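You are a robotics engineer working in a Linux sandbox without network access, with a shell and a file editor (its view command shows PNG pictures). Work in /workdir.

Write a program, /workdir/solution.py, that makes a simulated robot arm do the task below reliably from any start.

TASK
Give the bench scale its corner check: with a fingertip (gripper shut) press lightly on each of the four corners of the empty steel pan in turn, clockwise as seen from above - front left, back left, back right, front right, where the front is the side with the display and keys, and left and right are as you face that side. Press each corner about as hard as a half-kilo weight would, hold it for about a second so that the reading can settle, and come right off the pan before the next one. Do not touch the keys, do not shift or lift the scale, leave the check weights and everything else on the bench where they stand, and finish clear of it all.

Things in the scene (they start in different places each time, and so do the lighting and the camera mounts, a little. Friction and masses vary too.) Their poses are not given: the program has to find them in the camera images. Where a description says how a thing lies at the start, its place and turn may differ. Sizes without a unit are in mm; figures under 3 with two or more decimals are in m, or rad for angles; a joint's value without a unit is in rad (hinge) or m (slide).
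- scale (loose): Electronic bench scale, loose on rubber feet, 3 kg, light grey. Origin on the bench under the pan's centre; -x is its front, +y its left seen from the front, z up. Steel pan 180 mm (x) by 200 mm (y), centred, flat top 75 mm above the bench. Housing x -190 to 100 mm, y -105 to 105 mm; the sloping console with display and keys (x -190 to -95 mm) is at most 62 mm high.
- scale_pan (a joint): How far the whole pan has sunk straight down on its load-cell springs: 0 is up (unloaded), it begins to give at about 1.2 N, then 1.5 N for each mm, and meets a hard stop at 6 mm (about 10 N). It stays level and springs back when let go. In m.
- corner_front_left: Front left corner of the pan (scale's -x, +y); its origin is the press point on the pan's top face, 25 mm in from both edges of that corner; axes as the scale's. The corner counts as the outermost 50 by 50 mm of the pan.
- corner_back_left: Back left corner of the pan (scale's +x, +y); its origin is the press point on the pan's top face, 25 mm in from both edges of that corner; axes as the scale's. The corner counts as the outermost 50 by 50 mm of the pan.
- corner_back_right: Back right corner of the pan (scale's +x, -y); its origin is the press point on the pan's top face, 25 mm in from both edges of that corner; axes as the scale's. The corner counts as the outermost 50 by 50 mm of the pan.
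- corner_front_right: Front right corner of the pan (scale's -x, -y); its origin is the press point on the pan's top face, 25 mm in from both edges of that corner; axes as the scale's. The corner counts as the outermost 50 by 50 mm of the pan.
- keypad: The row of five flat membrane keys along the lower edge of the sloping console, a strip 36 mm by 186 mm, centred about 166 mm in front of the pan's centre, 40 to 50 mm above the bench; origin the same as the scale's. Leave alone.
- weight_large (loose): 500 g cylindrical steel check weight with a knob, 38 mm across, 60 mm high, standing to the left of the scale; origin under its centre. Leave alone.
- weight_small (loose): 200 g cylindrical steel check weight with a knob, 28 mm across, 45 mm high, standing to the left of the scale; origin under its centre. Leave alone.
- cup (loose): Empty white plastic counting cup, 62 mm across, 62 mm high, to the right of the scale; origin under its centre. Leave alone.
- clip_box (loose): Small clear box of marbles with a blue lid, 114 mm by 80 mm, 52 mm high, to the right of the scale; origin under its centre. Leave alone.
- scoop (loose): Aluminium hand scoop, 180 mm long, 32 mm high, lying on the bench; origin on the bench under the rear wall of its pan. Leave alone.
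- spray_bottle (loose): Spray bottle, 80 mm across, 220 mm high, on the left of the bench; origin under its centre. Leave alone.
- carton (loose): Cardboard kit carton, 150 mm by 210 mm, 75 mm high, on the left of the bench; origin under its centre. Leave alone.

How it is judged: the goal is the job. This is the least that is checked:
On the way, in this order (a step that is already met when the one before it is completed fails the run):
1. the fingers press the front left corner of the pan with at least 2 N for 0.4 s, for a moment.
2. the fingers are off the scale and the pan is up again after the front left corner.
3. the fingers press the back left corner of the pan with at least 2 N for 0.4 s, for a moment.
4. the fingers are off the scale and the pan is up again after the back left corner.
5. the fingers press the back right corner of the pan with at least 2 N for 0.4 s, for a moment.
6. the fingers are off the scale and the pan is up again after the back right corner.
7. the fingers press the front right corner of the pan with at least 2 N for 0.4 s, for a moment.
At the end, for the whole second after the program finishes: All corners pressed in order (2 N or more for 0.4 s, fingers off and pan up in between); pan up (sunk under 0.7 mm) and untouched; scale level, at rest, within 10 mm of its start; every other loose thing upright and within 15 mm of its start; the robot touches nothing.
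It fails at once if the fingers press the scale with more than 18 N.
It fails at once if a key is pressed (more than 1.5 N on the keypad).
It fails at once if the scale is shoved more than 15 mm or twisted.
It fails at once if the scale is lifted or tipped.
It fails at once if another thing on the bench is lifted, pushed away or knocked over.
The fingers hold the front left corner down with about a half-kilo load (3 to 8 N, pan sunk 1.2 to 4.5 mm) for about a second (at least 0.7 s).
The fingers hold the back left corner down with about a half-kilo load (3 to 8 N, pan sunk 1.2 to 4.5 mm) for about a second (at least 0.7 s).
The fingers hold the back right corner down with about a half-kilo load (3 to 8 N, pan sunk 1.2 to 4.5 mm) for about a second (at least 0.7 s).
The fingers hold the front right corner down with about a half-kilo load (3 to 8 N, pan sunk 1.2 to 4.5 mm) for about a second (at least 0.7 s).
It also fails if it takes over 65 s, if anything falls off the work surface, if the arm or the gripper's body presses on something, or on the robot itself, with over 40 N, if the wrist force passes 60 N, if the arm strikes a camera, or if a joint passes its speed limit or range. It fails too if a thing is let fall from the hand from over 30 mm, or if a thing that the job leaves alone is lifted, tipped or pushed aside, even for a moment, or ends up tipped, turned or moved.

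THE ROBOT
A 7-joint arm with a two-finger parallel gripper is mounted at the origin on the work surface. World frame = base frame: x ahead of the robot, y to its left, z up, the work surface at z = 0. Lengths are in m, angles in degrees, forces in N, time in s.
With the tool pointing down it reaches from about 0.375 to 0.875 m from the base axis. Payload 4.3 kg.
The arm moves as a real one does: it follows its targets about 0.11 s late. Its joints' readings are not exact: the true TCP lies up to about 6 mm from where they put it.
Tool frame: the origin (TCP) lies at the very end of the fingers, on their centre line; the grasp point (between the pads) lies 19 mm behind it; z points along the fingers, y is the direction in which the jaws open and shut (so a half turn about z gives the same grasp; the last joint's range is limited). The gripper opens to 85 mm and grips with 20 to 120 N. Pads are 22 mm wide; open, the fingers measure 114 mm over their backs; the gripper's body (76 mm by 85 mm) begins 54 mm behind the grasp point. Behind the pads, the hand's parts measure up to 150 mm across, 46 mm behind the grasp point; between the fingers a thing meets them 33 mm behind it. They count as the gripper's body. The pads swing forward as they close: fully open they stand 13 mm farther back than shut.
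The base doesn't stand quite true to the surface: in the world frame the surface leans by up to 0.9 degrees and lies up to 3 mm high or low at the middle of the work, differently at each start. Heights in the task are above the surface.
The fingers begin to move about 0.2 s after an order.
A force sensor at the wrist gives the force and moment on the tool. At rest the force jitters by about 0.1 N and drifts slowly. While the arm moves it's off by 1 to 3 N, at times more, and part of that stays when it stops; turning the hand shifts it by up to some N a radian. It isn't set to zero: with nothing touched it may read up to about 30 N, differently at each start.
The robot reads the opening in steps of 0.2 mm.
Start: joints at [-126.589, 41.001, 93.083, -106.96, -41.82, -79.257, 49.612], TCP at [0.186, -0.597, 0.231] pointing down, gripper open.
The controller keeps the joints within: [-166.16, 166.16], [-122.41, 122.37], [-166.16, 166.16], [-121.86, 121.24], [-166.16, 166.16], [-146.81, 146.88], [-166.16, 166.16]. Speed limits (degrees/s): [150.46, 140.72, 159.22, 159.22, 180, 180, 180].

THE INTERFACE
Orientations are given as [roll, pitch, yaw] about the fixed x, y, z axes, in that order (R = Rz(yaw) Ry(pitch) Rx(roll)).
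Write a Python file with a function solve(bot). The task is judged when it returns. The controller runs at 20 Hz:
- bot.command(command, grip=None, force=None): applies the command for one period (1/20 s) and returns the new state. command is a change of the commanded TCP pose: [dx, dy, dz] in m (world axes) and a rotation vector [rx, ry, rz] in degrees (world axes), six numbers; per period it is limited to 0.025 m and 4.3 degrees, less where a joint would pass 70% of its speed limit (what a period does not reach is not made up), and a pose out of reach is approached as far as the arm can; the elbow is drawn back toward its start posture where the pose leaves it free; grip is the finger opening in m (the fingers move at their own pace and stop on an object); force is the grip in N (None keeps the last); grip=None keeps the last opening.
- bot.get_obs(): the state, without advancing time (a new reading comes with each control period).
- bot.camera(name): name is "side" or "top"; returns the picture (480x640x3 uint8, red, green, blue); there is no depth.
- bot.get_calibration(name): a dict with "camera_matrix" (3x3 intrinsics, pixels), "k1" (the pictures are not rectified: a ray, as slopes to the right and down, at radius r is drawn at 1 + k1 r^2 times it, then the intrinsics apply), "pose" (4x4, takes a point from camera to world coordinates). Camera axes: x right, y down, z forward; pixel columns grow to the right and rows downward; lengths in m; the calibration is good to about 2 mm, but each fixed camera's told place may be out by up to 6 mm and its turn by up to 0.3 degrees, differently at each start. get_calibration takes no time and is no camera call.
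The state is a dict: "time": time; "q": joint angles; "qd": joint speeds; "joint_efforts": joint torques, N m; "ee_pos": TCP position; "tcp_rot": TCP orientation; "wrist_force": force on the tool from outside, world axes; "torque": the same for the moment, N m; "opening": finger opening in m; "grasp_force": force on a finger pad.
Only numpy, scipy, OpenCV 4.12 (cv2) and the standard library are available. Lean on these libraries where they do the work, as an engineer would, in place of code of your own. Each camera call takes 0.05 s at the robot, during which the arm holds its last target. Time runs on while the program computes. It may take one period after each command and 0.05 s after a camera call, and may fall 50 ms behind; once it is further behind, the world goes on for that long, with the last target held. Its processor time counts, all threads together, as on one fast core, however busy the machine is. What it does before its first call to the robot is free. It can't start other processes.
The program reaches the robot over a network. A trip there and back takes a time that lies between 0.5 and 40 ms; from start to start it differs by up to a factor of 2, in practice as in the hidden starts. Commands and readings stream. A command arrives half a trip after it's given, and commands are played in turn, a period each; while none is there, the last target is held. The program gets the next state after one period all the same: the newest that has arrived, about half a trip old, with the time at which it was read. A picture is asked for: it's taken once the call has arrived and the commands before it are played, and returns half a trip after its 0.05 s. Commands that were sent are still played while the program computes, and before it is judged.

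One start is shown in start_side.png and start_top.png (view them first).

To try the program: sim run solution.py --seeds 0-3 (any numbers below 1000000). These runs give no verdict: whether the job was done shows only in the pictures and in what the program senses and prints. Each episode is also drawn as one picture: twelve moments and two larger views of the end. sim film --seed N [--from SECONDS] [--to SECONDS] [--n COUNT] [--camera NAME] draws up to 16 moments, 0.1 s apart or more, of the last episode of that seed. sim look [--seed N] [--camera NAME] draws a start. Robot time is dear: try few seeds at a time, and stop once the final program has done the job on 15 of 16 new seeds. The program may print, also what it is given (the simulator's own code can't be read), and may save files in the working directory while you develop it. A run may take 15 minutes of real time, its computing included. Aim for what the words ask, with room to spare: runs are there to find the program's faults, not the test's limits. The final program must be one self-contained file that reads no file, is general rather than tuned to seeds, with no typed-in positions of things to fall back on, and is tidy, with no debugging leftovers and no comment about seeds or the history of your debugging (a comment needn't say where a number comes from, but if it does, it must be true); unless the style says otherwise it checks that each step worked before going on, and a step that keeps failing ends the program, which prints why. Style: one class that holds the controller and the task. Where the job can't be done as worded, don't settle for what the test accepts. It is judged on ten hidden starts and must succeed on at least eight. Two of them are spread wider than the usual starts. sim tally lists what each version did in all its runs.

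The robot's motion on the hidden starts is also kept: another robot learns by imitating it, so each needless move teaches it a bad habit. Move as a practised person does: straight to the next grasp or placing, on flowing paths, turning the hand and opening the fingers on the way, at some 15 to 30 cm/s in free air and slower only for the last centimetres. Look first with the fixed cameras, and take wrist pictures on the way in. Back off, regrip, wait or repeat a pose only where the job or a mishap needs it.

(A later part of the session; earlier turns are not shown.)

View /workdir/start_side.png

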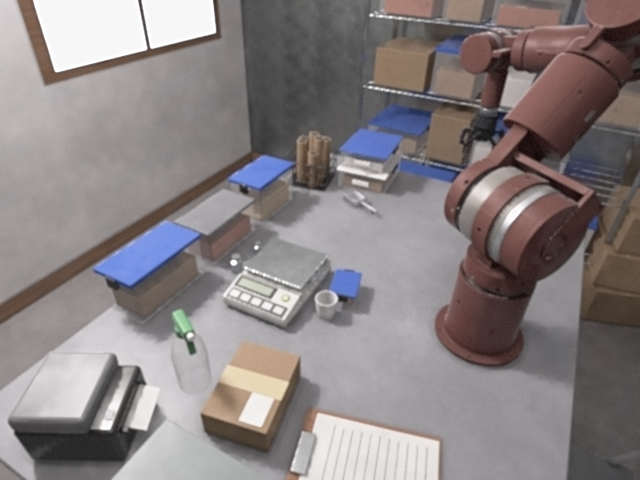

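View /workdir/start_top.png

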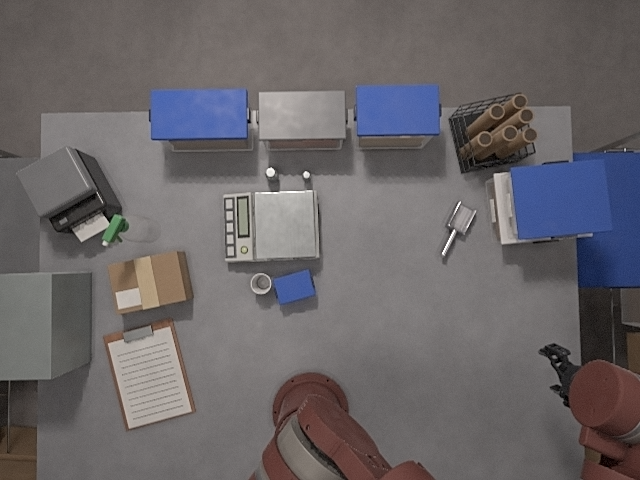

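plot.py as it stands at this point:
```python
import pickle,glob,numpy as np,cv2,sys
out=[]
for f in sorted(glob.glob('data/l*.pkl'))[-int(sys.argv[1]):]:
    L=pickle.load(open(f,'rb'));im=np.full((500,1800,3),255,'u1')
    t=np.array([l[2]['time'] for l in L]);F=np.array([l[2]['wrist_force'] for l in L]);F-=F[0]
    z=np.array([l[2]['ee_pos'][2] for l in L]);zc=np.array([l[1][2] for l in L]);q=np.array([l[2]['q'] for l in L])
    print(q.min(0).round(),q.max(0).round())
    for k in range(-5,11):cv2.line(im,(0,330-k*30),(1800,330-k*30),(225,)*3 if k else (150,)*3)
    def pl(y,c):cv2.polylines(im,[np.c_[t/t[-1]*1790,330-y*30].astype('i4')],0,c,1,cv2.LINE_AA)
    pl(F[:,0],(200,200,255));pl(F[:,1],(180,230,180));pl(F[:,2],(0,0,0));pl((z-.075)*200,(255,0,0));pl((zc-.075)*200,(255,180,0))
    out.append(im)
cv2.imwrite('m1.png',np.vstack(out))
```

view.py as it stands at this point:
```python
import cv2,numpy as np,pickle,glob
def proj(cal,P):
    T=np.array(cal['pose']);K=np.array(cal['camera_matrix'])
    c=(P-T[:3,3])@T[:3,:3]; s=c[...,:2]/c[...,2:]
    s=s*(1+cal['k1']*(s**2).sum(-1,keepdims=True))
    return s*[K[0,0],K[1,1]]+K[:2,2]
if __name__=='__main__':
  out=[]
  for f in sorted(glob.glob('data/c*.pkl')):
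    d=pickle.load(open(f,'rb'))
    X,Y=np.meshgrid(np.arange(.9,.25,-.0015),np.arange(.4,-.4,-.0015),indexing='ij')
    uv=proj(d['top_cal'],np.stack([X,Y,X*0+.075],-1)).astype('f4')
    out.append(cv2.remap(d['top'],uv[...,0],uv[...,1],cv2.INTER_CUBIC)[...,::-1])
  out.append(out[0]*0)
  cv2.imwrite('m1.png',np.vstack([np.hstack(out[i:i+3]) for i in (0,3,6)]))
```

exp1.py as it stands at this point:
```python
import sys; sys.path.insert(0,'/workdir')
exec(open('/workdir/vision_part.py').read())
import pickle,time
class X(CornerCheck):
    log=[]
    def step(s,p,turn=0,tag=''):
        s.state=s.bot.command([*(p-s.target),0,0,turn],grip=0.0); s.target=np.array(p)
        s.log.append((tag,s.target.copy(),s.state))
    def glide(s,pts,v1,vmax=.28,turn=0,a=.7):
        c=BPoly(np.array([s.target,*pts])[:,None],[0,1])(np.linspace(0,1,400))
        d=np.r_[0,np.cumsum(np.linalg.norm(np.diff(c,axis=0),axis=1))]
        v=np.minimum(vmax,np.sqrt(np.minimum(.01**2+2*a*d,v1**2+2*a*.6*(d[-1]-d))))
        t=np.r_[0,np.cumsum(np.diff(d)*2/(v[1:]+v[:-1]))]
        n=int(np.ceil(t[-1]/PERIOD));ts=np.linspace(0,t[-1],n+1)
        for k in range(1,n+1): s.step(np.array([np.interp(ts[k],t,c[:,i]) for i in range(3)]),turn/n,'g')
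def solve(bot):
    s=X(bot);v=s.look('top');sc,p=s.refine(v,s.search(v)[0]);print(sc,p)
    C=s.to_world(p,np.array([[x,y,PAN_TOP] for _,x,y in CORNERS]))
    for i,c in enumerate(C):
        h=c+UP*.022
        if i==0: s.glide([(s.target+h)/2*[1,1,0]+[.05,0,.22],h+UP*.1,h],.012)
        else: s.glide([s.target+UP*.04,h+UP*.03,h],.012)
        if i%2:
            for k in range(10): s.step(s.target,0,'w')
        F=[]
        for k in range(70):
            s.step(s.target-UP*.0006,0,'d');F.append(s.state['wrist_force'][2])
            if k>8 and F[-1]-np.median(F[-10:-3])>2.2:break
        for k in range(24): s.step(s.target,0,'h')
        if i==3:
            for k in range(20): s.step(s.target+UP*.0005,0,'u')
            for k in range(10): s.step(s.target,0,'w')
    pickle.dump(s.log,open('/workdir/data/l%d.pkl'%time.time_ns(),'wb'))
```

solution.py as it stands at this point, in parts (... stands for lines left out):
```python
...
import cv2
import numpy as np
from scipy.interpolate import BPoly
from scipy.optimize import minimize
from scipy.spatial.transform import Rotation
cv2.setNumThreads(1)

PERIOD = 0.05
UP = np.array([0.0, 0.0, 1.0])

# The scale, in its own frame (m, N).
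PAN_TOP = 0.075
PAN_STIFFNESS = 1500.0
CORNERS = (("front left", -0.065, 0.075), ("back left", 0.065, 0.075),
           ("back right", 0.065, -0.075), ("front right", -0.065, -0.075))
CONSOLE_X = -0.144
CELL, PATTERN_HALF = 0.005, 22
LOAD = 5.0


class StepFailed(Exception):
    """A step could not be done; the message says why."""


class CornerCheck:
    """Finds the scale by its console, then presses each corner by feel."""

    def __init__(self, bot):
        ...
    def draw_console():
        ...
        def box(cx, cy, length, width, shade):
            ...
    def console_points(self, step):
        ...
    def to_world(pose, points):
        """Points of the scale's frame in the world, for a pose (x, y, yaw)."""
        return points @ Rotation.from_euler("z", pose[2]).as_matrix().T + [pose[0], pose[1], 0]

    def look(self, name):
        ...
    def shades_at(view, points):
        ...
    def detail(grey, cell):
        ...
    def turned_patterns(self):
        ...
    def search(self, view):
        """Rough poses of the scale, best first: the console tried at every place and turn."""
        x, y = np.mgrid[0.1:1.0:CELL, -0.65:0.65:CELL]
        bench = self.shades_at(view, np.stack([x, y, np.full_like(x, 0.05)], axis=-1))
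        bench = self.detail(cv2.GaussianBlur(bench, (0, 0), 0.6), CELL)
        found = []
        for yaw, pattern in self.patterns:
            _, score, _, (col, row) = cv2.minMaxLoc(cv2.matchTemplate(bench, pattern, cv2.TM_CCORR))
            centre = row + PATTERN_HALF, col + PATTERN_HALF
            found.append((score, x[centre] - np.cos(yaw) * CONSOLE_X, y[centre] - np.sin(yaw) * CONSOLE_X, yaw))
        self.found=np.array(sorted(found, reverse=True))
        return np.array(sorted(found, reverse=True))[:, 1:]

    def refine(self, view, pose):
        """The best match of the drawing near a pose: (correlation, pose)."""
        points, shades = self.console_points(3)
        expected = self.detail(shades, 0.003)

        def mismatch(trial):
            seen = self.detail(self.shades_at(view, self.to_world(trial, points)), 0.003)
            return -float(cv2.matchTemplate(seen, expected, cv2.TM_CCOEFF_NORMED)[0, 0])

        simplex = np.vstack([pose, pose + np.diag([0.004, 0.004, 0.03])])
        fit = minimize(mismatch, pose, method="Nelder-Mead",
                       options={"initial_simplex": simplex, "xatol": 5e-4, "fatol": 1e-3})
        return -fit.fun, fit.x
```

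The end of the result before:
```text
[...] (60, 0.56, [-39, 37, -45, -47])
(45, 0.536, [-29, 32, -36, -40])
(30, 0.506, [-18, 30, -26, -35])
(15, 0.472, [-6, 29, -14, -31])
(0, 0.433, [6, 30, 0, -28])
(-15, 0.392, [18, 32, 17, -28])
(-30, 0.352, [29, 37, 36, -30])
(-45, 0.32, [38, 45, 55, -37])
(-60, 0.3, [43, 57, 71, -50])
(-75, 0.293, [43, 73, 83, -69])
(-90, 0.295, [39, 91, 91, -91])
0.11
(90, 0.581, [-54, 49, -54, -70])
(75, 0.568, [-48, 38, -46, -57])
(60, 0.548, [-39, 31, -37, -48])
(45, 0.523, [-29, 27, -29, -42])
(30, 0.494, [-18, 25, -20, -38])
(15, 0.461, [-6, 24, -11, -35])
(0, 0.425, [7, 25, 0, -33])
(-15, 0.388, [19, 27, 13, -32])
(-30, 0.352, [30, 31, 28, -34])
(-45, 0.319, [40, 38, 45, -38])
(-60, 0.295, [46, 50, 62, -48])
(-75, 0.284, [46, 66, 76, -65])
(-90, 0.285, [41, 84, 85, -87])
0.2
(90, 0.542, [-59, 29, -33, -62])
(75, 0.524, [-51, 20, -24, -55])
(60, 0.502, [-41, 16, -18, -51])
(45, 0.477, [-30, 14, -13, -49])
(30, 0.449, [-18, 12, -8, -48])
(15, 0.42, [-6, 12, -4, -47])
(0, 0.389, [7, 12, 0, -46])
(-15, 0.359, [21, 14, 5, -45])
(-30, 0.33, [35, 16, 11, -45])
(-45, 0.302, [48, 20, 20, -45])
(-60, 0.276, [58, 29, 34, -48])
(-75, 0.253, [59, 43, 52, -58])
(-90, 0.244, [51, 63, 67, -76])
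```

```bash
cd /workdir; cat > solution.py <<'E'
"""Corner check of a bench scale: press the four corners of its pan in turn.

The scale is found in the fixed cameras by matching a drawing of its console.
Each corner is then pressed by feel, with the wrist force sensor zeroed on the
way down. Lengths are in m, forces in N and times in s, unless noted.
"""
from collections import deque

import cv2
import numpy as np
from scipy.interpolate import BPoly, interp1d
from scipy.optimize import minimize
from scipy.spatial.transform import Rotation

PERIOD = 0.05
UP = np.array([0.0, 0.0, 1.0])

# The scale, in its own frame.
PAN_TOP = 0.075
PAN_STIFFNESS = 1500.0
CONSOLE_X, CONSOLE_Z = -0.144, 0.050
CORNERS = {"front left": (-0.065, 0.075), "back left": (0.065, 0.075),
           "back right": (0.065, -0.075), "front right": (-0.065, -0.075)}

# Seeing.
CELL = 0.005                    # grid of the coarse search
PATTERN_HALF = 22               # cells from a search pattern's centre to its edge
CLEAR_MATCH, LEAST_MATCH = 0.8, 0.55
VIEWS_AGREE = 0.025
CAMERA_ERROR, BENCH_ERROR = 0.004, 0.003

# Moving.
TRAVEL_SPEED, FEEL_SPEED = 0.28, 0.012
SPEED_UP, SLOW_DOWN = 0.7, 0.4
# Near the base the arm comes inward only by swinging its elbow: radii, inward speeds.
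INWARD_LIMIT = (0.45, 0.55, 0.64), (0.17, 0.10, 0.20)
WRIST_BEARING = 20.0            # degrees; further left, the hand turns to spare the last joint
FIRST_HOVER, HOVER = 0.019, 0.012
CLEARANCE = 0.10
SHUT = 0.003
BUMP = 15.0

# Pressing.
LOAD, LOAD_BAND, LOAD_DEADBAND = 5.0, 1.0, 0.3
TOUCH, OVERLOAD = 2.0, 11.0
HOLD_TIME, PRESS_TIMEOUT = 1.0, 6.0
LAG_PERIODS = 3
TRIES = 3


class StepFailed(Exception):
    """A step could not be done; the message says why."""


class CornerCheck:
    """Finds the scale, then presses each corner of its pan with a half-kilo load."""

    def __init__(self, bot):
        self.bot = bot
        self.drawing = self.draw_console()
        self.patterns = self.turned_patterns()
        self.state = bot.get_obs()
        self.target = np.array(self.state["ee_pos"], float)
        self.unloaded = deque([self.state["wrist_force"][2]], maxlen=13)

    # ---- The task

    def run(self):
        pose = self.find_scale()
        corners = self.to_world(pose, np.array([[*xy, PAN_TOP] for xy in CORNERS.values()]))
        leftmost = np.degrees(np.arctan2(corners[:, 1], corners[:, 0]).max())
        pan_top = None
        for name, corner in zip(CORNERS, corners):
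            if pan_top is None:
                hover = FIRST_HOVER
                self.reach(corner + hover * UP, turn=max(0.0, leftmost - WRIST_BEARING))
            else:
                hover, corner[2] = HOVER, pan_top
                self.hop(corner + hover * UP, pan_top)
            pan_top = self.check_corner(name, corner, hover)
        self.withdraw(pan_top)
        print("All four corners checked.")

    def check_corner(self, name, corner, hover):
        """Presses a corner, again if it went wrong; returns the pan's height there."""
        for _ in range(TRIES):
            try:
                load, pan_top = self.press(corner, lowest=corner[2] - hover)
            except StepFailed as fault:
                print(f"{name}: {fault}")
                self.rise(corner[2] + hover, SLOW_DOWN)
            else:
                print(f"{name}: held at {load:.1f} N for {HOLD_TIME:.1f} s")
                return pan_top
        self.rise(corner[2] + CLEARANCE, SLOW_DOWN)
        raise StepFailed(f"the {name} corner could not be pressed in {TRIES} tries")

    # ---- Seeing

    @staticmethod
    def draw_console():
        """Grey drawing of the console from above, 1 mm a pixel: rows are x, columns y."""
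        x, y = np.mgrid[-200:-89, -110:111]
        drawing = np.full(x.shape, 205, np.float32)

        def box(centre_x, centre_y, length, width, shade):
            drawing[(abs(x - centre_x) <= length / 2) & (abs(y - centre_y) <= width / 2)] = shade

        box(-168, 0, 34, 186, 85)               # key strip
        for key_y in range(-72, 73, 36):
            box(-169, key_y, 20, 26, 210)
        box(-125, 30, 38, 126, 55)              # display frame
        box(-126, 30, 26, 108, 160)             # display
        from_level = np.hypot(x + 124, y + 70)  # bubble level
        drawing[from_level < 12.5] = 90
        drawing[from_level < 9] = 190
        return cv2.GaussianBlur(drawing, (0, 0), 2.0)

    @staticmethod
    def detail(grey, cell):
        """A picture's fine detail at even contrast, so that shadow and glare matter little."""
        fine = grey - cv2.GaussianBlur(grey, (0, 0), 0.008 / cell)
        contrast = np.sqrt(cv2.GaussianBlur(fine ** 2, (0, 0), 0.015 / cell))
        return fine / (contrast + 3.0)

    def turned_patterns(self):
        """The console's detail on the search grid, for every turn: a list of (yaw, pattern)."""
        face = self.detail(cv2.GaussianBlur(self.drawing, (0, 0), 2.5), 0.001)[12:-11, 10:-10]
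        steps = np.arange(-PATTERN_HALF, PATTERN_HALF + 1) * CELL * 1000
        dx, dy = np.meshgrid(steps, steps, indexing="ij")
        patterns = []
        for yaw in np.radians(np.arange(0, 360, 4)):
            rows = np.cos(yaw) * dx + np.sin(yaw) * dy + face.shape[0] // 2
            cols = np.cos(yaw) * dy - np.sin(yaw) * dx + face.shape[1] // 2
            pattern = cv2.remap(face, np.float32(cols), np.float32(rows), cv2.INTER_LINEAR)
            patterns.append((yaw, pattern))
        return patterns

    @staticmethod
    def to_world(pose, points):
        """Points of the scale's frame in the world, for a pose (x, y, yaw)."""
        return points @ Rotation.from_euler("z", pose[2]).as_matrix().T + [pose[0], pose[1], 0]

    def look(self, name):
        """A view: the camera's grey picture and its calibration."""
        grey = cv2.cvtColor(self.bot.camera(name), cv2.COLOR_RGB2GRAY).astype(np.float32)
        return grey, self.bot.get_calibration(name)

    @staticmethod
    def shades_at(view, points):
        """The view's grey levels at a grid of world points."""
        grey, calibration = view
        pose, matrix = np.asarray(calibration["pose"]), np.asarray(calibration["camera_matrix"])
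        rays = (points - pose[:3, 3]) @ pose[:3, :3]
        slopes = rays[..., :2] / rays[..., 2:]
        slopes *= 1 + calibration["k1"] * (slopes ** 2).sum(axis=-1, keepdims=True)
        pixels = slopes * np.diag(matrix)[:2] + matrix[:2, 2]
        return cv2.remap(grey, np.float32(pixels), None, cv2.INTER_LINEAR)

    def search(self, view):
        """Rough poses of the scale, best first: the console tried at every place and turn."""
        x, y = np.mgrid[0.0:1.0:CELL, -0.75:0.75:CELL]
        bench = self.shades_at(view, np.stack([x, y, np.full_like(x, CONSOLE_Z)], axis=-1))
        bench = self.detail(cv2.GaussianBlur(bench, (0, 0), 0.6), CELL)
        found = []
        for yaw, pattern in self.patterns:
            _, score, _, (col, row) = cv2.minMaxLoc(cv2.matchTemplate(bench, pattern, cv2.TM_CCORR))
            centre = row + PATTERN_HALF, col + PATTERN_HALF
            found.append((score, x[centre] - np.cos(yaw) * CONSOLE_X,
                          y[centre] - np.sin(yaw) * CONSOLE_X, yaw))
        return np.array(sorted(found, reverse=True))[:, 1:]

    def refine(self, view, pose):
        """The best fit of the drawing, on the console's slope, near a pose: (match, pose)."""
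        x, y = np.mgrid[-188:-100:3, -100:101:3]
        points = np.stack([x, y, 45 + 0.24 * (x + 166)], axis=-1) / 1000
        expected = self.detail(self.drawing[x + 200, y + 110], 0.003)

        def mismatch(trial):
            seen = self.detail(self.shades_at(view, self.to_world(trial, points)), 0.003)
            return -float(cv2.matchTemplate(seen, expected, cv2.TM_CCOEFF_NORMED)[0, 0])

        simplex = np.vstack([pose, pose + np.diag([0.004, 0.004, 0.03])])
        fit = minimize(mismatch, pose, method="Nelder-Mead",
                       options={"initial_simplex": simplex, "xatol": 5e-4, "fatol": 1e-3})
        return -fit.fun, fit.x

    @staticmethod
    def certainty(view, pose):
        """Inverse covariance of a place found in a view: poor along a slanting line of sight."""
        ray = np.array([pose[0], pose[1], CONSOLE_Z]) - np.asarray(view[1]["pose"])[:3, 3]
        slant = np.outer(ray[:2], ray[:2]) / ray[2] ** 2
        return np.linalg.inv(CAMERA_ERROR ** 2 * (np.eye(2) + slant) + BENCH_ERROR ** 2 * slant)

    def find_scale(self):
        """The scale's pose (x, y, yaw) from the top view, and the side view where it agrees."""
        for _ in range(TRIES):
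            top, side = self.look("top"), self.look("side")
            fits = []
            for rough in self.search(top)[:6]:
                top_match, pose = self.refine(top, rough)
                side_match, side_pose = self.refine(side, pose)
                agree = (side_match > LEAST_MATCH
                         and np.linalg.norm(side_pose[:2] - pose[:2]) < VIEWS_AGREE)
                if agree:
                    top_weight, side_weight = self.certainty(top, pose), self.certainty(side, pose)
                    pose[:2] = np.linalg.solve(top_weight + side_weight,
                                               top_weight @ pose[:2] + side_weight @ side_pose[:2])
                if top_match > CLEAR_MATCH:
                    return pose
                if top_match > LEAST_MATCH:
                    fits.append((agree, top_match, pose))
            if fits:
                return max(fits, key=lambda fit: fit[:2])[2]
        raise StepFailed("the scale's console was not found in the pictures")

    # ---- Moving

    def step(self, move, turn=0.0):
        """One control period with the gripper shut; turn is in degrees about the vertical."""
        self.state = self.bot.command([*move, 0.0, 0.0, turn], grip=0.0)
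        self.target = self.target + move

    def load(self):
        """The upward force on the fingers, against the latest readings in free air."""
        return self.state["wrist_force"][2] - np.median(self.unloaded)

    @staticmethod
    def plan(controls, end_speed):
        """One point per period along a Bezier curve that bends round the robot's base."""
        x, y, z = np.transpose(controls)
        polar = np.column_stack([np.hypot(x, y), np.arctan2(y, x), z])
        radius, bearing, z = BPoly(polar[:, None], [0, 1])(np.linspace(0, 1, 200)).T
        path = np.column_stack([radius * np.cos(bearing), radius * np.sin(bearing), z])
        lengths = np.linalg.norm(np.diff(path, axis=0), axis=1)
        along = np.r_[0, np.cumsum(lengths)]

        inward = np.maximum(-np.gradient(radius, along), 1e-6)
        limit = np.minimum(TRAVEL_SPEED, np.interp(radius, *INWARD_LIMIT) / inward)
        limit[0], limit[-1] = FEEL_SPEED, end_speed
        ahead = along[None, :] - along[:, None]
        change = 2 * np.maximum(SLOW_DOWN * ahead, -SPEED_UP * ahead)
        speed = np.sqrt((limit ** 2 + change).min(axis=1))

        times = np.r_[0, np.cumsum(2 * lengths / (speed[1:] + speed[:-1]))]
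        ticks = np.linspace(0, times[-1], int(np.ceil(times[-1] / PERIOD)) + 1)
        return interp1d(times, path, axis=0)(ticks[1:])

    def glide(self, controls, end_speed=FEEL_SPEED, turn=0.0):
        """Follows a curve on from where the hand stands, stopping if it bumps into anything."""
        self.target = np.array(self.state["ee_pos"], float)
        points = self.plan([self.target, *controls], end_speed)
        force = np.array(self.state["wrist_force"])
        for point in points:
            self.step(point - self.target, turn / len(points))
            self.unloaded.append(self.state["wrist_force"][2])
            if np.linalg.norm(self.state["wrist_force"] - force) > BUMP:
                self.step(self.state["ee_pos"] - self.target)
                raise StepFailed("the hand bumped into something on its way")

    def reach(self, goal, turn):
        """From the start to just over the first corner, shutting the fingers on the way."""
        midway = np.append((self.target[:2] + goal[:2]) / 2, self.target[2])
        elbow_room = INWARD_LIMIT[0][1]
        midway[:2] *= max(1.0, elbow_room / np.linalg.norm(midway[:2]))
        self.glide([midway, goal + CLEARANCE * UP, goal], turn=turn)
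        for _ in range(round(1.5 / PERIOD)):
            if self.state["opening"] < SHUT:
                return
            self.step(np.zeros(3))
        raise StepFailed("the gripper did not shut")

    def hop(self, goal, pan_top):
        """Straight up off the pan and over to just above the next corner."""
        self.glide([self.state["ee_pos"] + 0.05 * UP, goal + 0.035 * UP, goal])
        self.confirm_off(pan_top)

    def rise(self, height):
        """Straight up, coming to rest at a height."""
        here = self.state["ee_pos"]
        self.glide([here + max(height - here[2], 0.005) * UP], end_speed=0.0)
        for _ in range(LAG_PERIODS + 1):
            self.step(np.zeros(3))

    def withdraw(self, pan_top):
        self.rise(pan_top + CLEARANCE)
        self.confirm_off(pan_top)

    def confirm_off(self, pan_top):
        if self.state["ee_pos"][2] < pan_top + 0.004:
            raise StepFailed("the fingers did not come off the pan")

    # ---- Pressing

    def press(self, corner, lowest):
        """Feels down to the pan and holds the load on it: (mean load, height of the pan)."""
        under_way = deque([0.0], maxlen=LAG_PERIODS)    # descents the arm has yet to make
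        held, pan_top = [], None
        for period in range(round(PRESS_TIMEOUT / PERIOD)):
            here, load = self.state["ee_pos"], self.load()
            if load > OVERLOAD:
                raise StepFailed(f"the load rose to {load:.0f} N")
            if here[2] < lowest:
                raise StepFailed("the pan was not felt at its height")

            sideways = np.zeros(2)
            if load < TOUCH:
                self.unloaded.append(self.state["wrist_force"][2])
                pan_top = None
                descent = FEEL_SPEED * PERIOD
                if period > LAG_PERIODS:
                    sideways = np.clip(0.12 * (corner[:2] - here[:2]), -0.001, 0.001)
            else:
                if pan_top is None:
                    pan_top = here[2] + (load - PAN_PRELOAD) / PAN_STIFFNESS
                lacking = LOAD - load - PAN_STIFFNESS * sum(under_way)
                descent = 0.3 * lacking / PAN_STIFFNESS if abs(lacking) > LOAD_DEADBAND else 0.0

            held = held + [load] if abs(load - LOAD) < LOAD_BAND else []
            if len(held) * PERIOD >= HOLD_TIME:
                return np.mean(held), pan_top
            under_way.append(descent)
            self.step(np.append(sideways, -descent))
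        raise StepFailed("the load did not settle")


def solve(bot):
    cv2.setNumThreads(1)
    try:
        CornerCheck(bot).run()
    except StepFailed as fault:
        print(f"Stopped: {fault}.")
E
sed -i 's/self.rise(corner\[2\] + hover, SLOW_DOWN)/self.rise(corner[2] + hover)/; s/self.rise(corner\[2\] + CLEARANCE, SLOW_DOWN)/self.rise(corner[2] + CLEARANCE)/; s/^PAN_STIFFNESS = 1500.0/PAN_PRELOAD, PAN_STIFFNESS = 1.2, 1500.0/' solution.py
cat > wrap.txt <<'E'

import pickle,time as _t
_solve=solve
class _B:
    def __init__(s,b): s.b=b;s.log=[];s.c=None;s.pics=[]
    def get_obs(s):
        o=s.b.get_obs()
        if s.c is None:s.c=np.array(o['ee_pos'])
        return o
    def command(s,c,**k):
        o=s.b.command(c,**k);s.c=s.c+c[:3];s.log.append(('g',s.c,o));return o
    def camera(s,n):return s.b.camera(n)
    def get_calibration(s,n):return s.b.get_calibration(n)
_f=CornerCheck.find_scale;_p=CornerCheck.press;_r=CornerCheck.refine
def f(s):
    s.pose=_f(s);print('pose',(s.pose*[1e3,1e3,57.3]).round(1));s.bot.ctl=s;return s.pose
def r(s,v,p):
    o=_r(s,v,p);print(' fit',round(o[0],2),(o[1]*[1e3,1e3,57.3]).round(1));return o
def p(s,c,lowest):
    t=s.state['time'];o=_p(s,c,lowest);e=s.state['ee_pos']
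    print('  r %.3f xyerr'%np.hypot(*c[:2]),((e-c)[:2]*1e3).round(1),'top %.1f sunk %.1f took %.2f'%(o[1]*1e3,(o[1]-e[2])*1e3,s.state['time']-t))
    if SNAP: s.bot.pics.append((s.bot.camera('side'),s.bot.get_calibration('side'),c.copy(),s.pose))
    return o
CornerCheck.find_scale=f;CornerCheck.press=p;CornerCheck.refine=r
def solve(bot):
    b=_B(bot);_solve(b);n=_t.time_ns()
    b.ctl.refine(b.ctl.look('side'),b.ctl.pose)
    pickle.dump(b.log,open('/workdir/data/l%d.pkl'%n,'wb'));pickle.dump(b.pics,open('/workdir/data/s%d.pkl'%n,'wb'))
E
(cat solution.py; echo SNAP=True; cat wrap.txt) > dev.py; sim run dev.py --seeds 1,166,112,151 || true; python3 plot.py 4
```

View /workdir/m1.png

```text
seed 1: ran (19.9 s, 0.12 s of it while the program computed)
  peaks (forces smoothed over 0.04 s; joint_speed as a share of its limit): {'wrist_N': 7.78, 'joint_speed': 0.53}
  printed:
     fit 0.93 [573.7 -58.9 337.2]
     fit 0.85 [576.7 -67.5 337.7]
    pose [573.9 -60.8 337.2]
      r 0.544 xyerr [-0. -0.] top 74.7 sunk 2.8 took 2.95
    front left: held at 4.8 N for 1.0 s
      r 0.663 xyerr [-0.1  0. ] top 73.4 sunk 2.7 took 2.35
    back left: held at 4.7 N for 1.0 s
      r 0.624 xyerr [-0.   0.1] top 74.2 sunk 2.8 took 2.20
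    back right: held at 4.9 N for 1.0 s
      r 0.496 xyerr [1.  0.2] top 75.6 sunk 2.6 took 2.20
    front right: held at 4.6 N for 1.0 s
    All four corners checked.
     fit 0.85 [576.7 -67.4 337.7]
seed 166: ran (19.92 s, 0.12 s of it while the program computed)
  peaks (forces smoothed over 0.04 s; joint_speed as a share of its limit): {'wrist_N': 7.66, 'joint_speed': 0.81}
  printed:
     fit 0.93 [ 468.4 -187.3   58.1]
     fit 0.42 [ 472.5 -193.8   58.4]
    pose [ 468.4 -187.3   58.1]
      r 0.422 xyerr [ 0.4 -0. ] top 76.5 sunk 3.3 took 2.85
    front left: held at 4.7 N for 1.0 s
      r 0.449 xyerr [-0.4 -0.1] top 75.7 sunk 3.5 took 2.45
    back left: held at 4.7 N for 1.0 s
      r 0.592 xyerr [-0.4  0.5] top 75.3 sunk 3.6 took 3.50
    back right: held at 5.1 N for 1.0 s
      r 0.572 xyerr [-0.  0.] top 75.2 sunk 2.7 took 2.25
    front right: held at 5.1 N for 1.0 s
    All four corners checked.
     fit 0.43 [ 471.9 -193.6   58.6]
seed 112: ran (20.67 s, 0.11 s of it while the program computed)
  peaks (forces smoothed over 0.04 s; joint_speed as a share of its limit): {'wrist_N': 6.18, 'joint_speed': 0.4}
  printed:
     fit 0.93 [546.1 252.4  68.2]
     fit 0.18 [559.3 257.7  66.9]
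    pose [546.1 252.4  68.2]
      r 0.503 xyerr [-0.  -0.1] top 70.4 sunk 2.8 took 3.30
    front left: held at 5.0 N for 1.0 s
      r 0.605 xyerr [-0.1 -0.1] top 70.0 sunk 2.7 took 2.35
    back left: held at 4.8 N for 1.0 s
      r 0.700 xyerr [-0.2 -0. ] top 71.8 sunk 2.6 took 2.15
    back right: held at 5.1 N for 1.0 s
      r 0.614 xyerr [-0.1  0. ] top 71.9 sunk 2.8 took 2.25
    front right: held at 5.4 N for 1.0 s
    All four corners checked.
     fit 0.19 [559.6 257.8  66.8]
seed 151: ran (19.65 s, 0.12 s of it while the program computed)
  peaks (forces smoothed over 0.04 s; joint_speed as a share of its limit): {'wrist_N': 8.56, 'joint_speed': 0.59}
  printed:
     fit 0.95 [ 437.2 -266.6  175.7]
     fit 0.55 [ 440.3 -274.4  176.1]
    pose [ 437.2 -266.6  175.7]
      r 0.605 xyerr [0.1 0. ] top 74.3 sunk 2.7 took 2.95
    front left: held at 5.2 N for 1.0 s
      r 0.498 xyerr [0.  0.2] top 72.7 sunk 2.8 took 2.45
    back left: held at 5.0 N for 1.0 s
      r 0.422 xyerr [-0.   1.8] top 71.9 sunk 3.0 took 2.35
    back right: held at 5.1 N for 1.0 s
      r 0.544 xyerr [ 1.4 -0. ] top 73.4 sunk 2.7 took 3.05
    front right: held at 5.1 N for 1.0 s
    All four corners checked.
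     fit 0.55 [ 440.3 -273.9  175.8]
seed 1 drawn, picture: /workdir/pics/film_14_1.png
seed 112 drawn, picture: /workdir/pics/film_14_112.png
seed 151 drawn, picture: /workdir/pics/film_14_151.png
seed 166 drawn, picture: /workdir/pics/film_14_166.png
4 run
[-127.   24.   -5. -122.  -56.  -79.   48.] [ -15.   49.   93. -105.    6.  -27.   95.]
[-127.   19.   25. -122.  -54.  -79.   50.] [ -25.   51.   94. -102.  -13.  -33.  121.]
[-127.   14.   -5. -122.  -42.  -79.   46.] [  -2.   41.   98. -100.    5.  -28.   93.]
[-127.   20.   27. -122.  -55.  -79.   50.] [ 14.  54.  95. -96. -22. -33. 134.]
```

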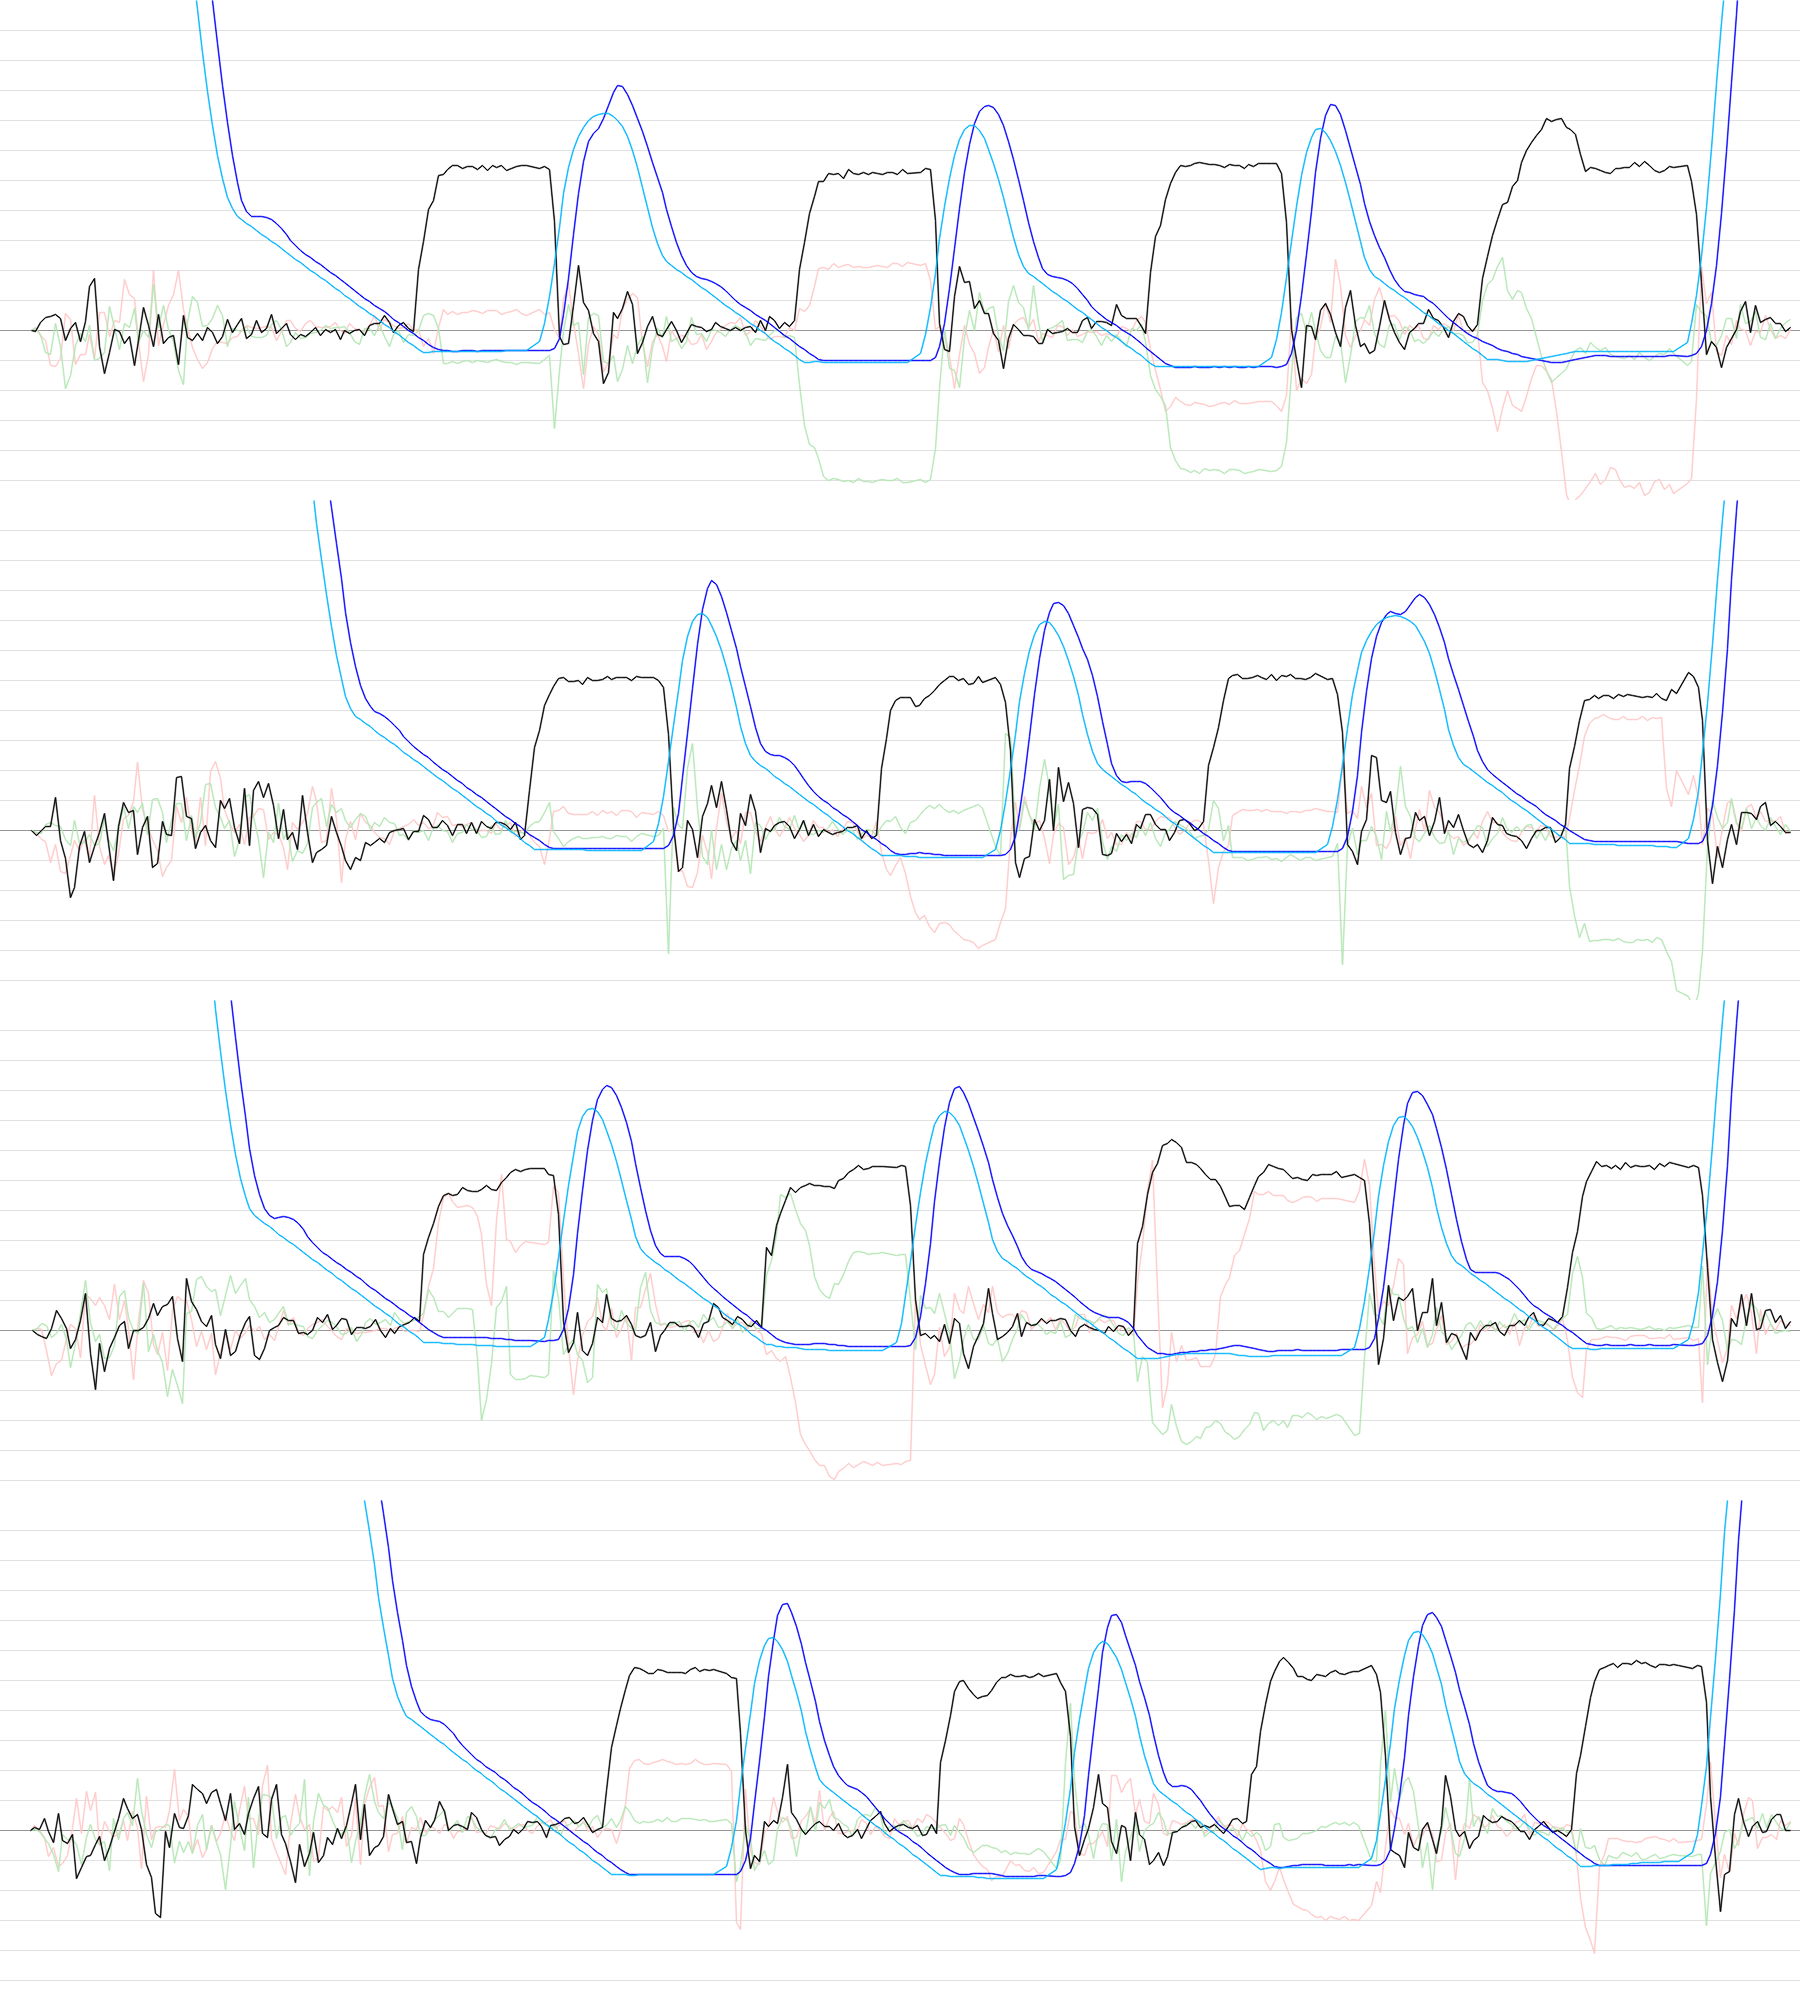

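```bash
cd /workdir; cat > snap.py <<'E'
from view import *
import sys
rows=[]
for f in sorted(glob.glob('data/s*.pkl'))[-int(sys.argv[1]):]:
    r=[]
    for im,cal,c,pose in pickle.load(open(f,'rb')):
        R=np.array([[np.cos(pose[2]),-np.sin(pose[2]),0],[np.sin(pose[2]),np.cos(pose[2]),0],[0,0,1]])
        u=proj(cal,c).round().astype(int);k=5
        a=cv2.resize(im[u[1]-45:u[1]+35,u[0]-45:u[0]+45,::-1],None,fx=k,fy=k,interpolation=cv2.INTER_CUBIC)
        a=cv2.convertScaleAbs(a,alpha=1.4)
        sq=proj(cal,c+np.array([[1,1,0],[1,-1,0],[-1,-1,0],[-1,1,0]])*.025@R.T)
        cv2.polylines(a,[((sq-u+[45.5,45.5])*k).astype('i4')],1,(0,255,0),1);r.append(a)
    rows.append(np.hstack(r))
cv2.imwrite('m2.png',np.vstack(rows))
E
python3 snap.py 4; python3 - <<'E'
import pickle,glob,numpy as np
np.set_printoptions(precision=0,suppress=True,linewidth=200)
L=pickle.load(open(sorted(glob.glob('data/l*.pkl'))[-2],'rb'))
for i,(t,c,s) in enumerate(L):
    if i<60 and i%3==0 or 175<i<270 and i%4==0: print(round(s['time'],2),round(np.hypot(*c[:2]),3),(s['ee_pos']-c)*1e3,s['q'],s['qd'])
E
```

View /workdir/m2.png

```text
0.33 0.624 [-2. -1.  0.] [-127.   41.   93. -107.  -42.  -79.   50.] [ 0. -0. -0. -0.  0.  0.  0.]
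0.48 0.619 [-13. -10.   1.] [-127.   41.   93. -107.  -42.  -79.   50.] [ 1. -2. -0. -1.  0.  0.  6.]
0.63 0.607 [-25. -23.   1.] [-126.   40.   93. -108.  -41.  -79.   51.] [  7.  -6.   4. -11.   7.   8.  15.]
0.78 0.591 [-29. -30.   2.] [-125.   39.   94. -110.  -40.  -77.   54.] [ 12. -11.   8. -18.   9.  11.  25.]
0.93 0.575 [-26. -32.   3.] [-123.   37.   95. -113.  -39.  -75.   58.] [ 13. -13.   8. -20.  11.  14.  27.]
1.08 0.558 [-22. -33.   4.] [-121.   35.   97. -116.  -37.  -73.   63.] [ 13. -13.   8. -20.  11.  16.  27.]
1.23 0.542 [-17. -30.   5.] [-119.   33.   98. -119.  -35.  -70.   66.] [ 13. -15.   6. -19.  12.  18.  22.]
1.38 0.526 [-13. -31.   6.] [-116.   30.   97. -121.  -33.  -67.   68.] [ 26. -34. -25. -13.  32.  42. -11.]
1.53 0.507 [-10. -33.   5.] [-108.   22.   85. -122.  -25.  -58.   62.] [  85.  -62. -124.   -0.   55.   48.  -40.]
1.68 0.488 [-18. -45.  15.] [ -93.   15.   67. -122.  -19.  -53.   58.] [ 107.  -23. -115.   -0.   29.   27.  -22.]
1.83 0.468 [-10. -42.  18.] [ -77.   14.   51. -122.  -15.  -50.   55.] [ 107.    1. -101.   -0.   22.   22.   -9.]
1.98 0.449 [ -5. -39.  21.] [ -61.   15.   36. -122.  -12.  -46.   55.] [105.   7. -98.  -0.  20.  23.  -4.]
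2.13 0.434 [ -1. -30.  25.] [ -45.   16.   21. -122.   -9.  -43.   54.] [100.  16. -92.  -0.  24.  27.  -6.]
2.28 0.426 [ -1. -17.  25.] [ -32.   19.    9. -122.   -5.  -39.   53.] [ 71.  23. -65.   0.  26.  26. -11.]
2.43 0.423 [-1. -5. 19.] [ -24.   23.    2. -122.   -1.  -35.   51.] [ 35.  22. -33.   0.  21.  21. -13.]
2.58 0.422 [-2.  0. 10.] [ -21.   26.   -1. -122.    1.  -33.   49.] [ 10.  14. -11.   0.  11.  13. -10.]
2.73 0.422 [-3. -0.  2.] [ -21.   27.   -2. -122.    2.  -31.   48.] [ 0.  5. -2.  0.  3.  4. -3.]
2.88 0.423 [-3. -2.  3.] [ -21.   27.   -2. -122.    2.  -31.   48.] [-0.  0. -2.  1.  1.  2. -1.]
3.03 0.423 [-1. -5.  4.] [ -21.   28.   -2. -122.    2.  -31.   48.] [-0.  2. -1.  1.  0.  2.  0.]
3.18 0.422 [-2. -6.  3.] [ -21.   28.   -3. -122.    3.  -30.   48.] [ 3.  3. -2. -0.  3.  2. -1.]
9.32 0.45 [-2. -3. -4.] [  -3.   32.   -4. -118.    5.  -30.   63.] [ 0.  0. -0. -0. -0.  0.  0.]
9.52 0.468 [-20.   6. -21.] [  -3.   32.   -4. -117.    5.  -31.   63.] [ -2.  -8.   0.   9.   0. -22.  -0.]
9.72 0.516 [-38.  18.  -8.] [  -4.   31.   -4. -113.    4.  -37.   62.] [-15.   2.   5.  36.  -8. -28.  -2.]
9.92 0.559 [-25.  14.   6.] [  -9.   33.   -1. -105.    1.  -41.   63.] [-31.  13.  28.  31. -23. -17.  10.]
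10.12 0.585 [-14.   8.   9.] [ -15.   35.    6. -101.   -4.  -44.   65.] [-27.  10.  29.  13. -24.  -7.  14.]
10.32 0.593 [-3. -1.  9.] [ -19.   37.   11. -100.   -9.  -44.   68.] [-18.   6.  23.  -0. -21.  -0.  16.]
10.52 0.593 [ 3. -5.  4.] [ -23.   37.   15. -101.  -13.  -44.   71.] [-14.  -0.  20.  -9. -18.   3.  16.]
10.72 0.592 [ 1. -3.  2.] [ -25.   37.   19. -103.  -16.  -44.   74.] [-14.  -2.  20.  -8. -16.   1.  15.]
10.92 0.591 [ 1. -4.  3.] [ -28.   36.   23. -104.  -19.  -43.   77.] [-14.  -1.  19.  -8. -15.   1.  14.]
11.12 0.59 [ 1. -4.  2.] [ -31.   36.   26. -106.  -22.  -43.   80.] [-12.  -1.  16.  -8. -14.   1.  12.]
11.32 0.591 [-1. -4.  2.] [ -33.   36.   29. -107.  -24.  -43.   82.] [ -9.  -0.  12.  -5. -11.  -0.  10.]
11.52 0.591 [-1. -4.  4.] [ -34.   36.   31. -108.  -26.  -43.   84.] [-7.  0. 10. -3. -9. -0.  8.]
11.72 0.591 [ 1. -4.  4.] [ -36.   36.   33. -109.  -28.  -43.   86.] [-6.  2.  8. -4. -8.  0.  7.]
11.92 0.591 [-0. -4.  1.] [ -37.   37.   35. -109.  -30.  -43.   87.] [-5.  1.  7. -3. -6.  0.  5.]
12.12 0.591 [-0. -4.  0.] [ -38.   37.   36. -110.  -31.  -43.   88.] [-5.  0.  7. -2. -5. -1.  4.]
12.32 0.591 [-0. -4.  0.] [ -39.   37.   37. -110.  -31.  -44.   89.] [-4. -0.  6. -2. -4. -1.  4.]
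12.52 0.591 [-0. -4.  1.] [ -40.   37.   38. -111.  -32.  -44.   90.] [-4.  0.  5. -2. -3. -1.  3.]
12.72 0.591 [-0. -4.  1.] [ -40.   37.   39. -111.  -33.  -44.   90.] [-3.  0.  5. -1. -3. -1.  3.]
12.92 0.591 [-0. -4.  2.] [ -41.   37.   40. -111.  -33.  -44.   91.] [-3.  1.  4. -1. -3. -1.  3.]
13.12 0.591 [-0. -3.  1.] [ -41.   37.   41. -111.  -34.  -44.   91.] [-2.  0.  3. -1. -2. -1.  2.]
13.32 0.591 [-1. -4.  1.] [ -42.   37.   41. -112.  -34.  -45.   92.] [-2.  0.  3. -1. -2. -1.  2.]
13.52 0.591 [-0. -3.  1.] [ -42.   37.   42. -112.  -35.  -45.   92.] [-2.  0.  3. -1. -2. -1.  2.]
13.72 0.591 [-0. -3.  1.] [ -43.   37.   42. -112.  -35.  -45.   92.] [-2.  0.  2. -1. -2. -1.  2.]
14.01 0.591 [-0. -3. -0.] [ -43.   37.   43. -112.  -35.  -45.   93.] [-1.  0.  1. -0. -1. -0.  0.]
```

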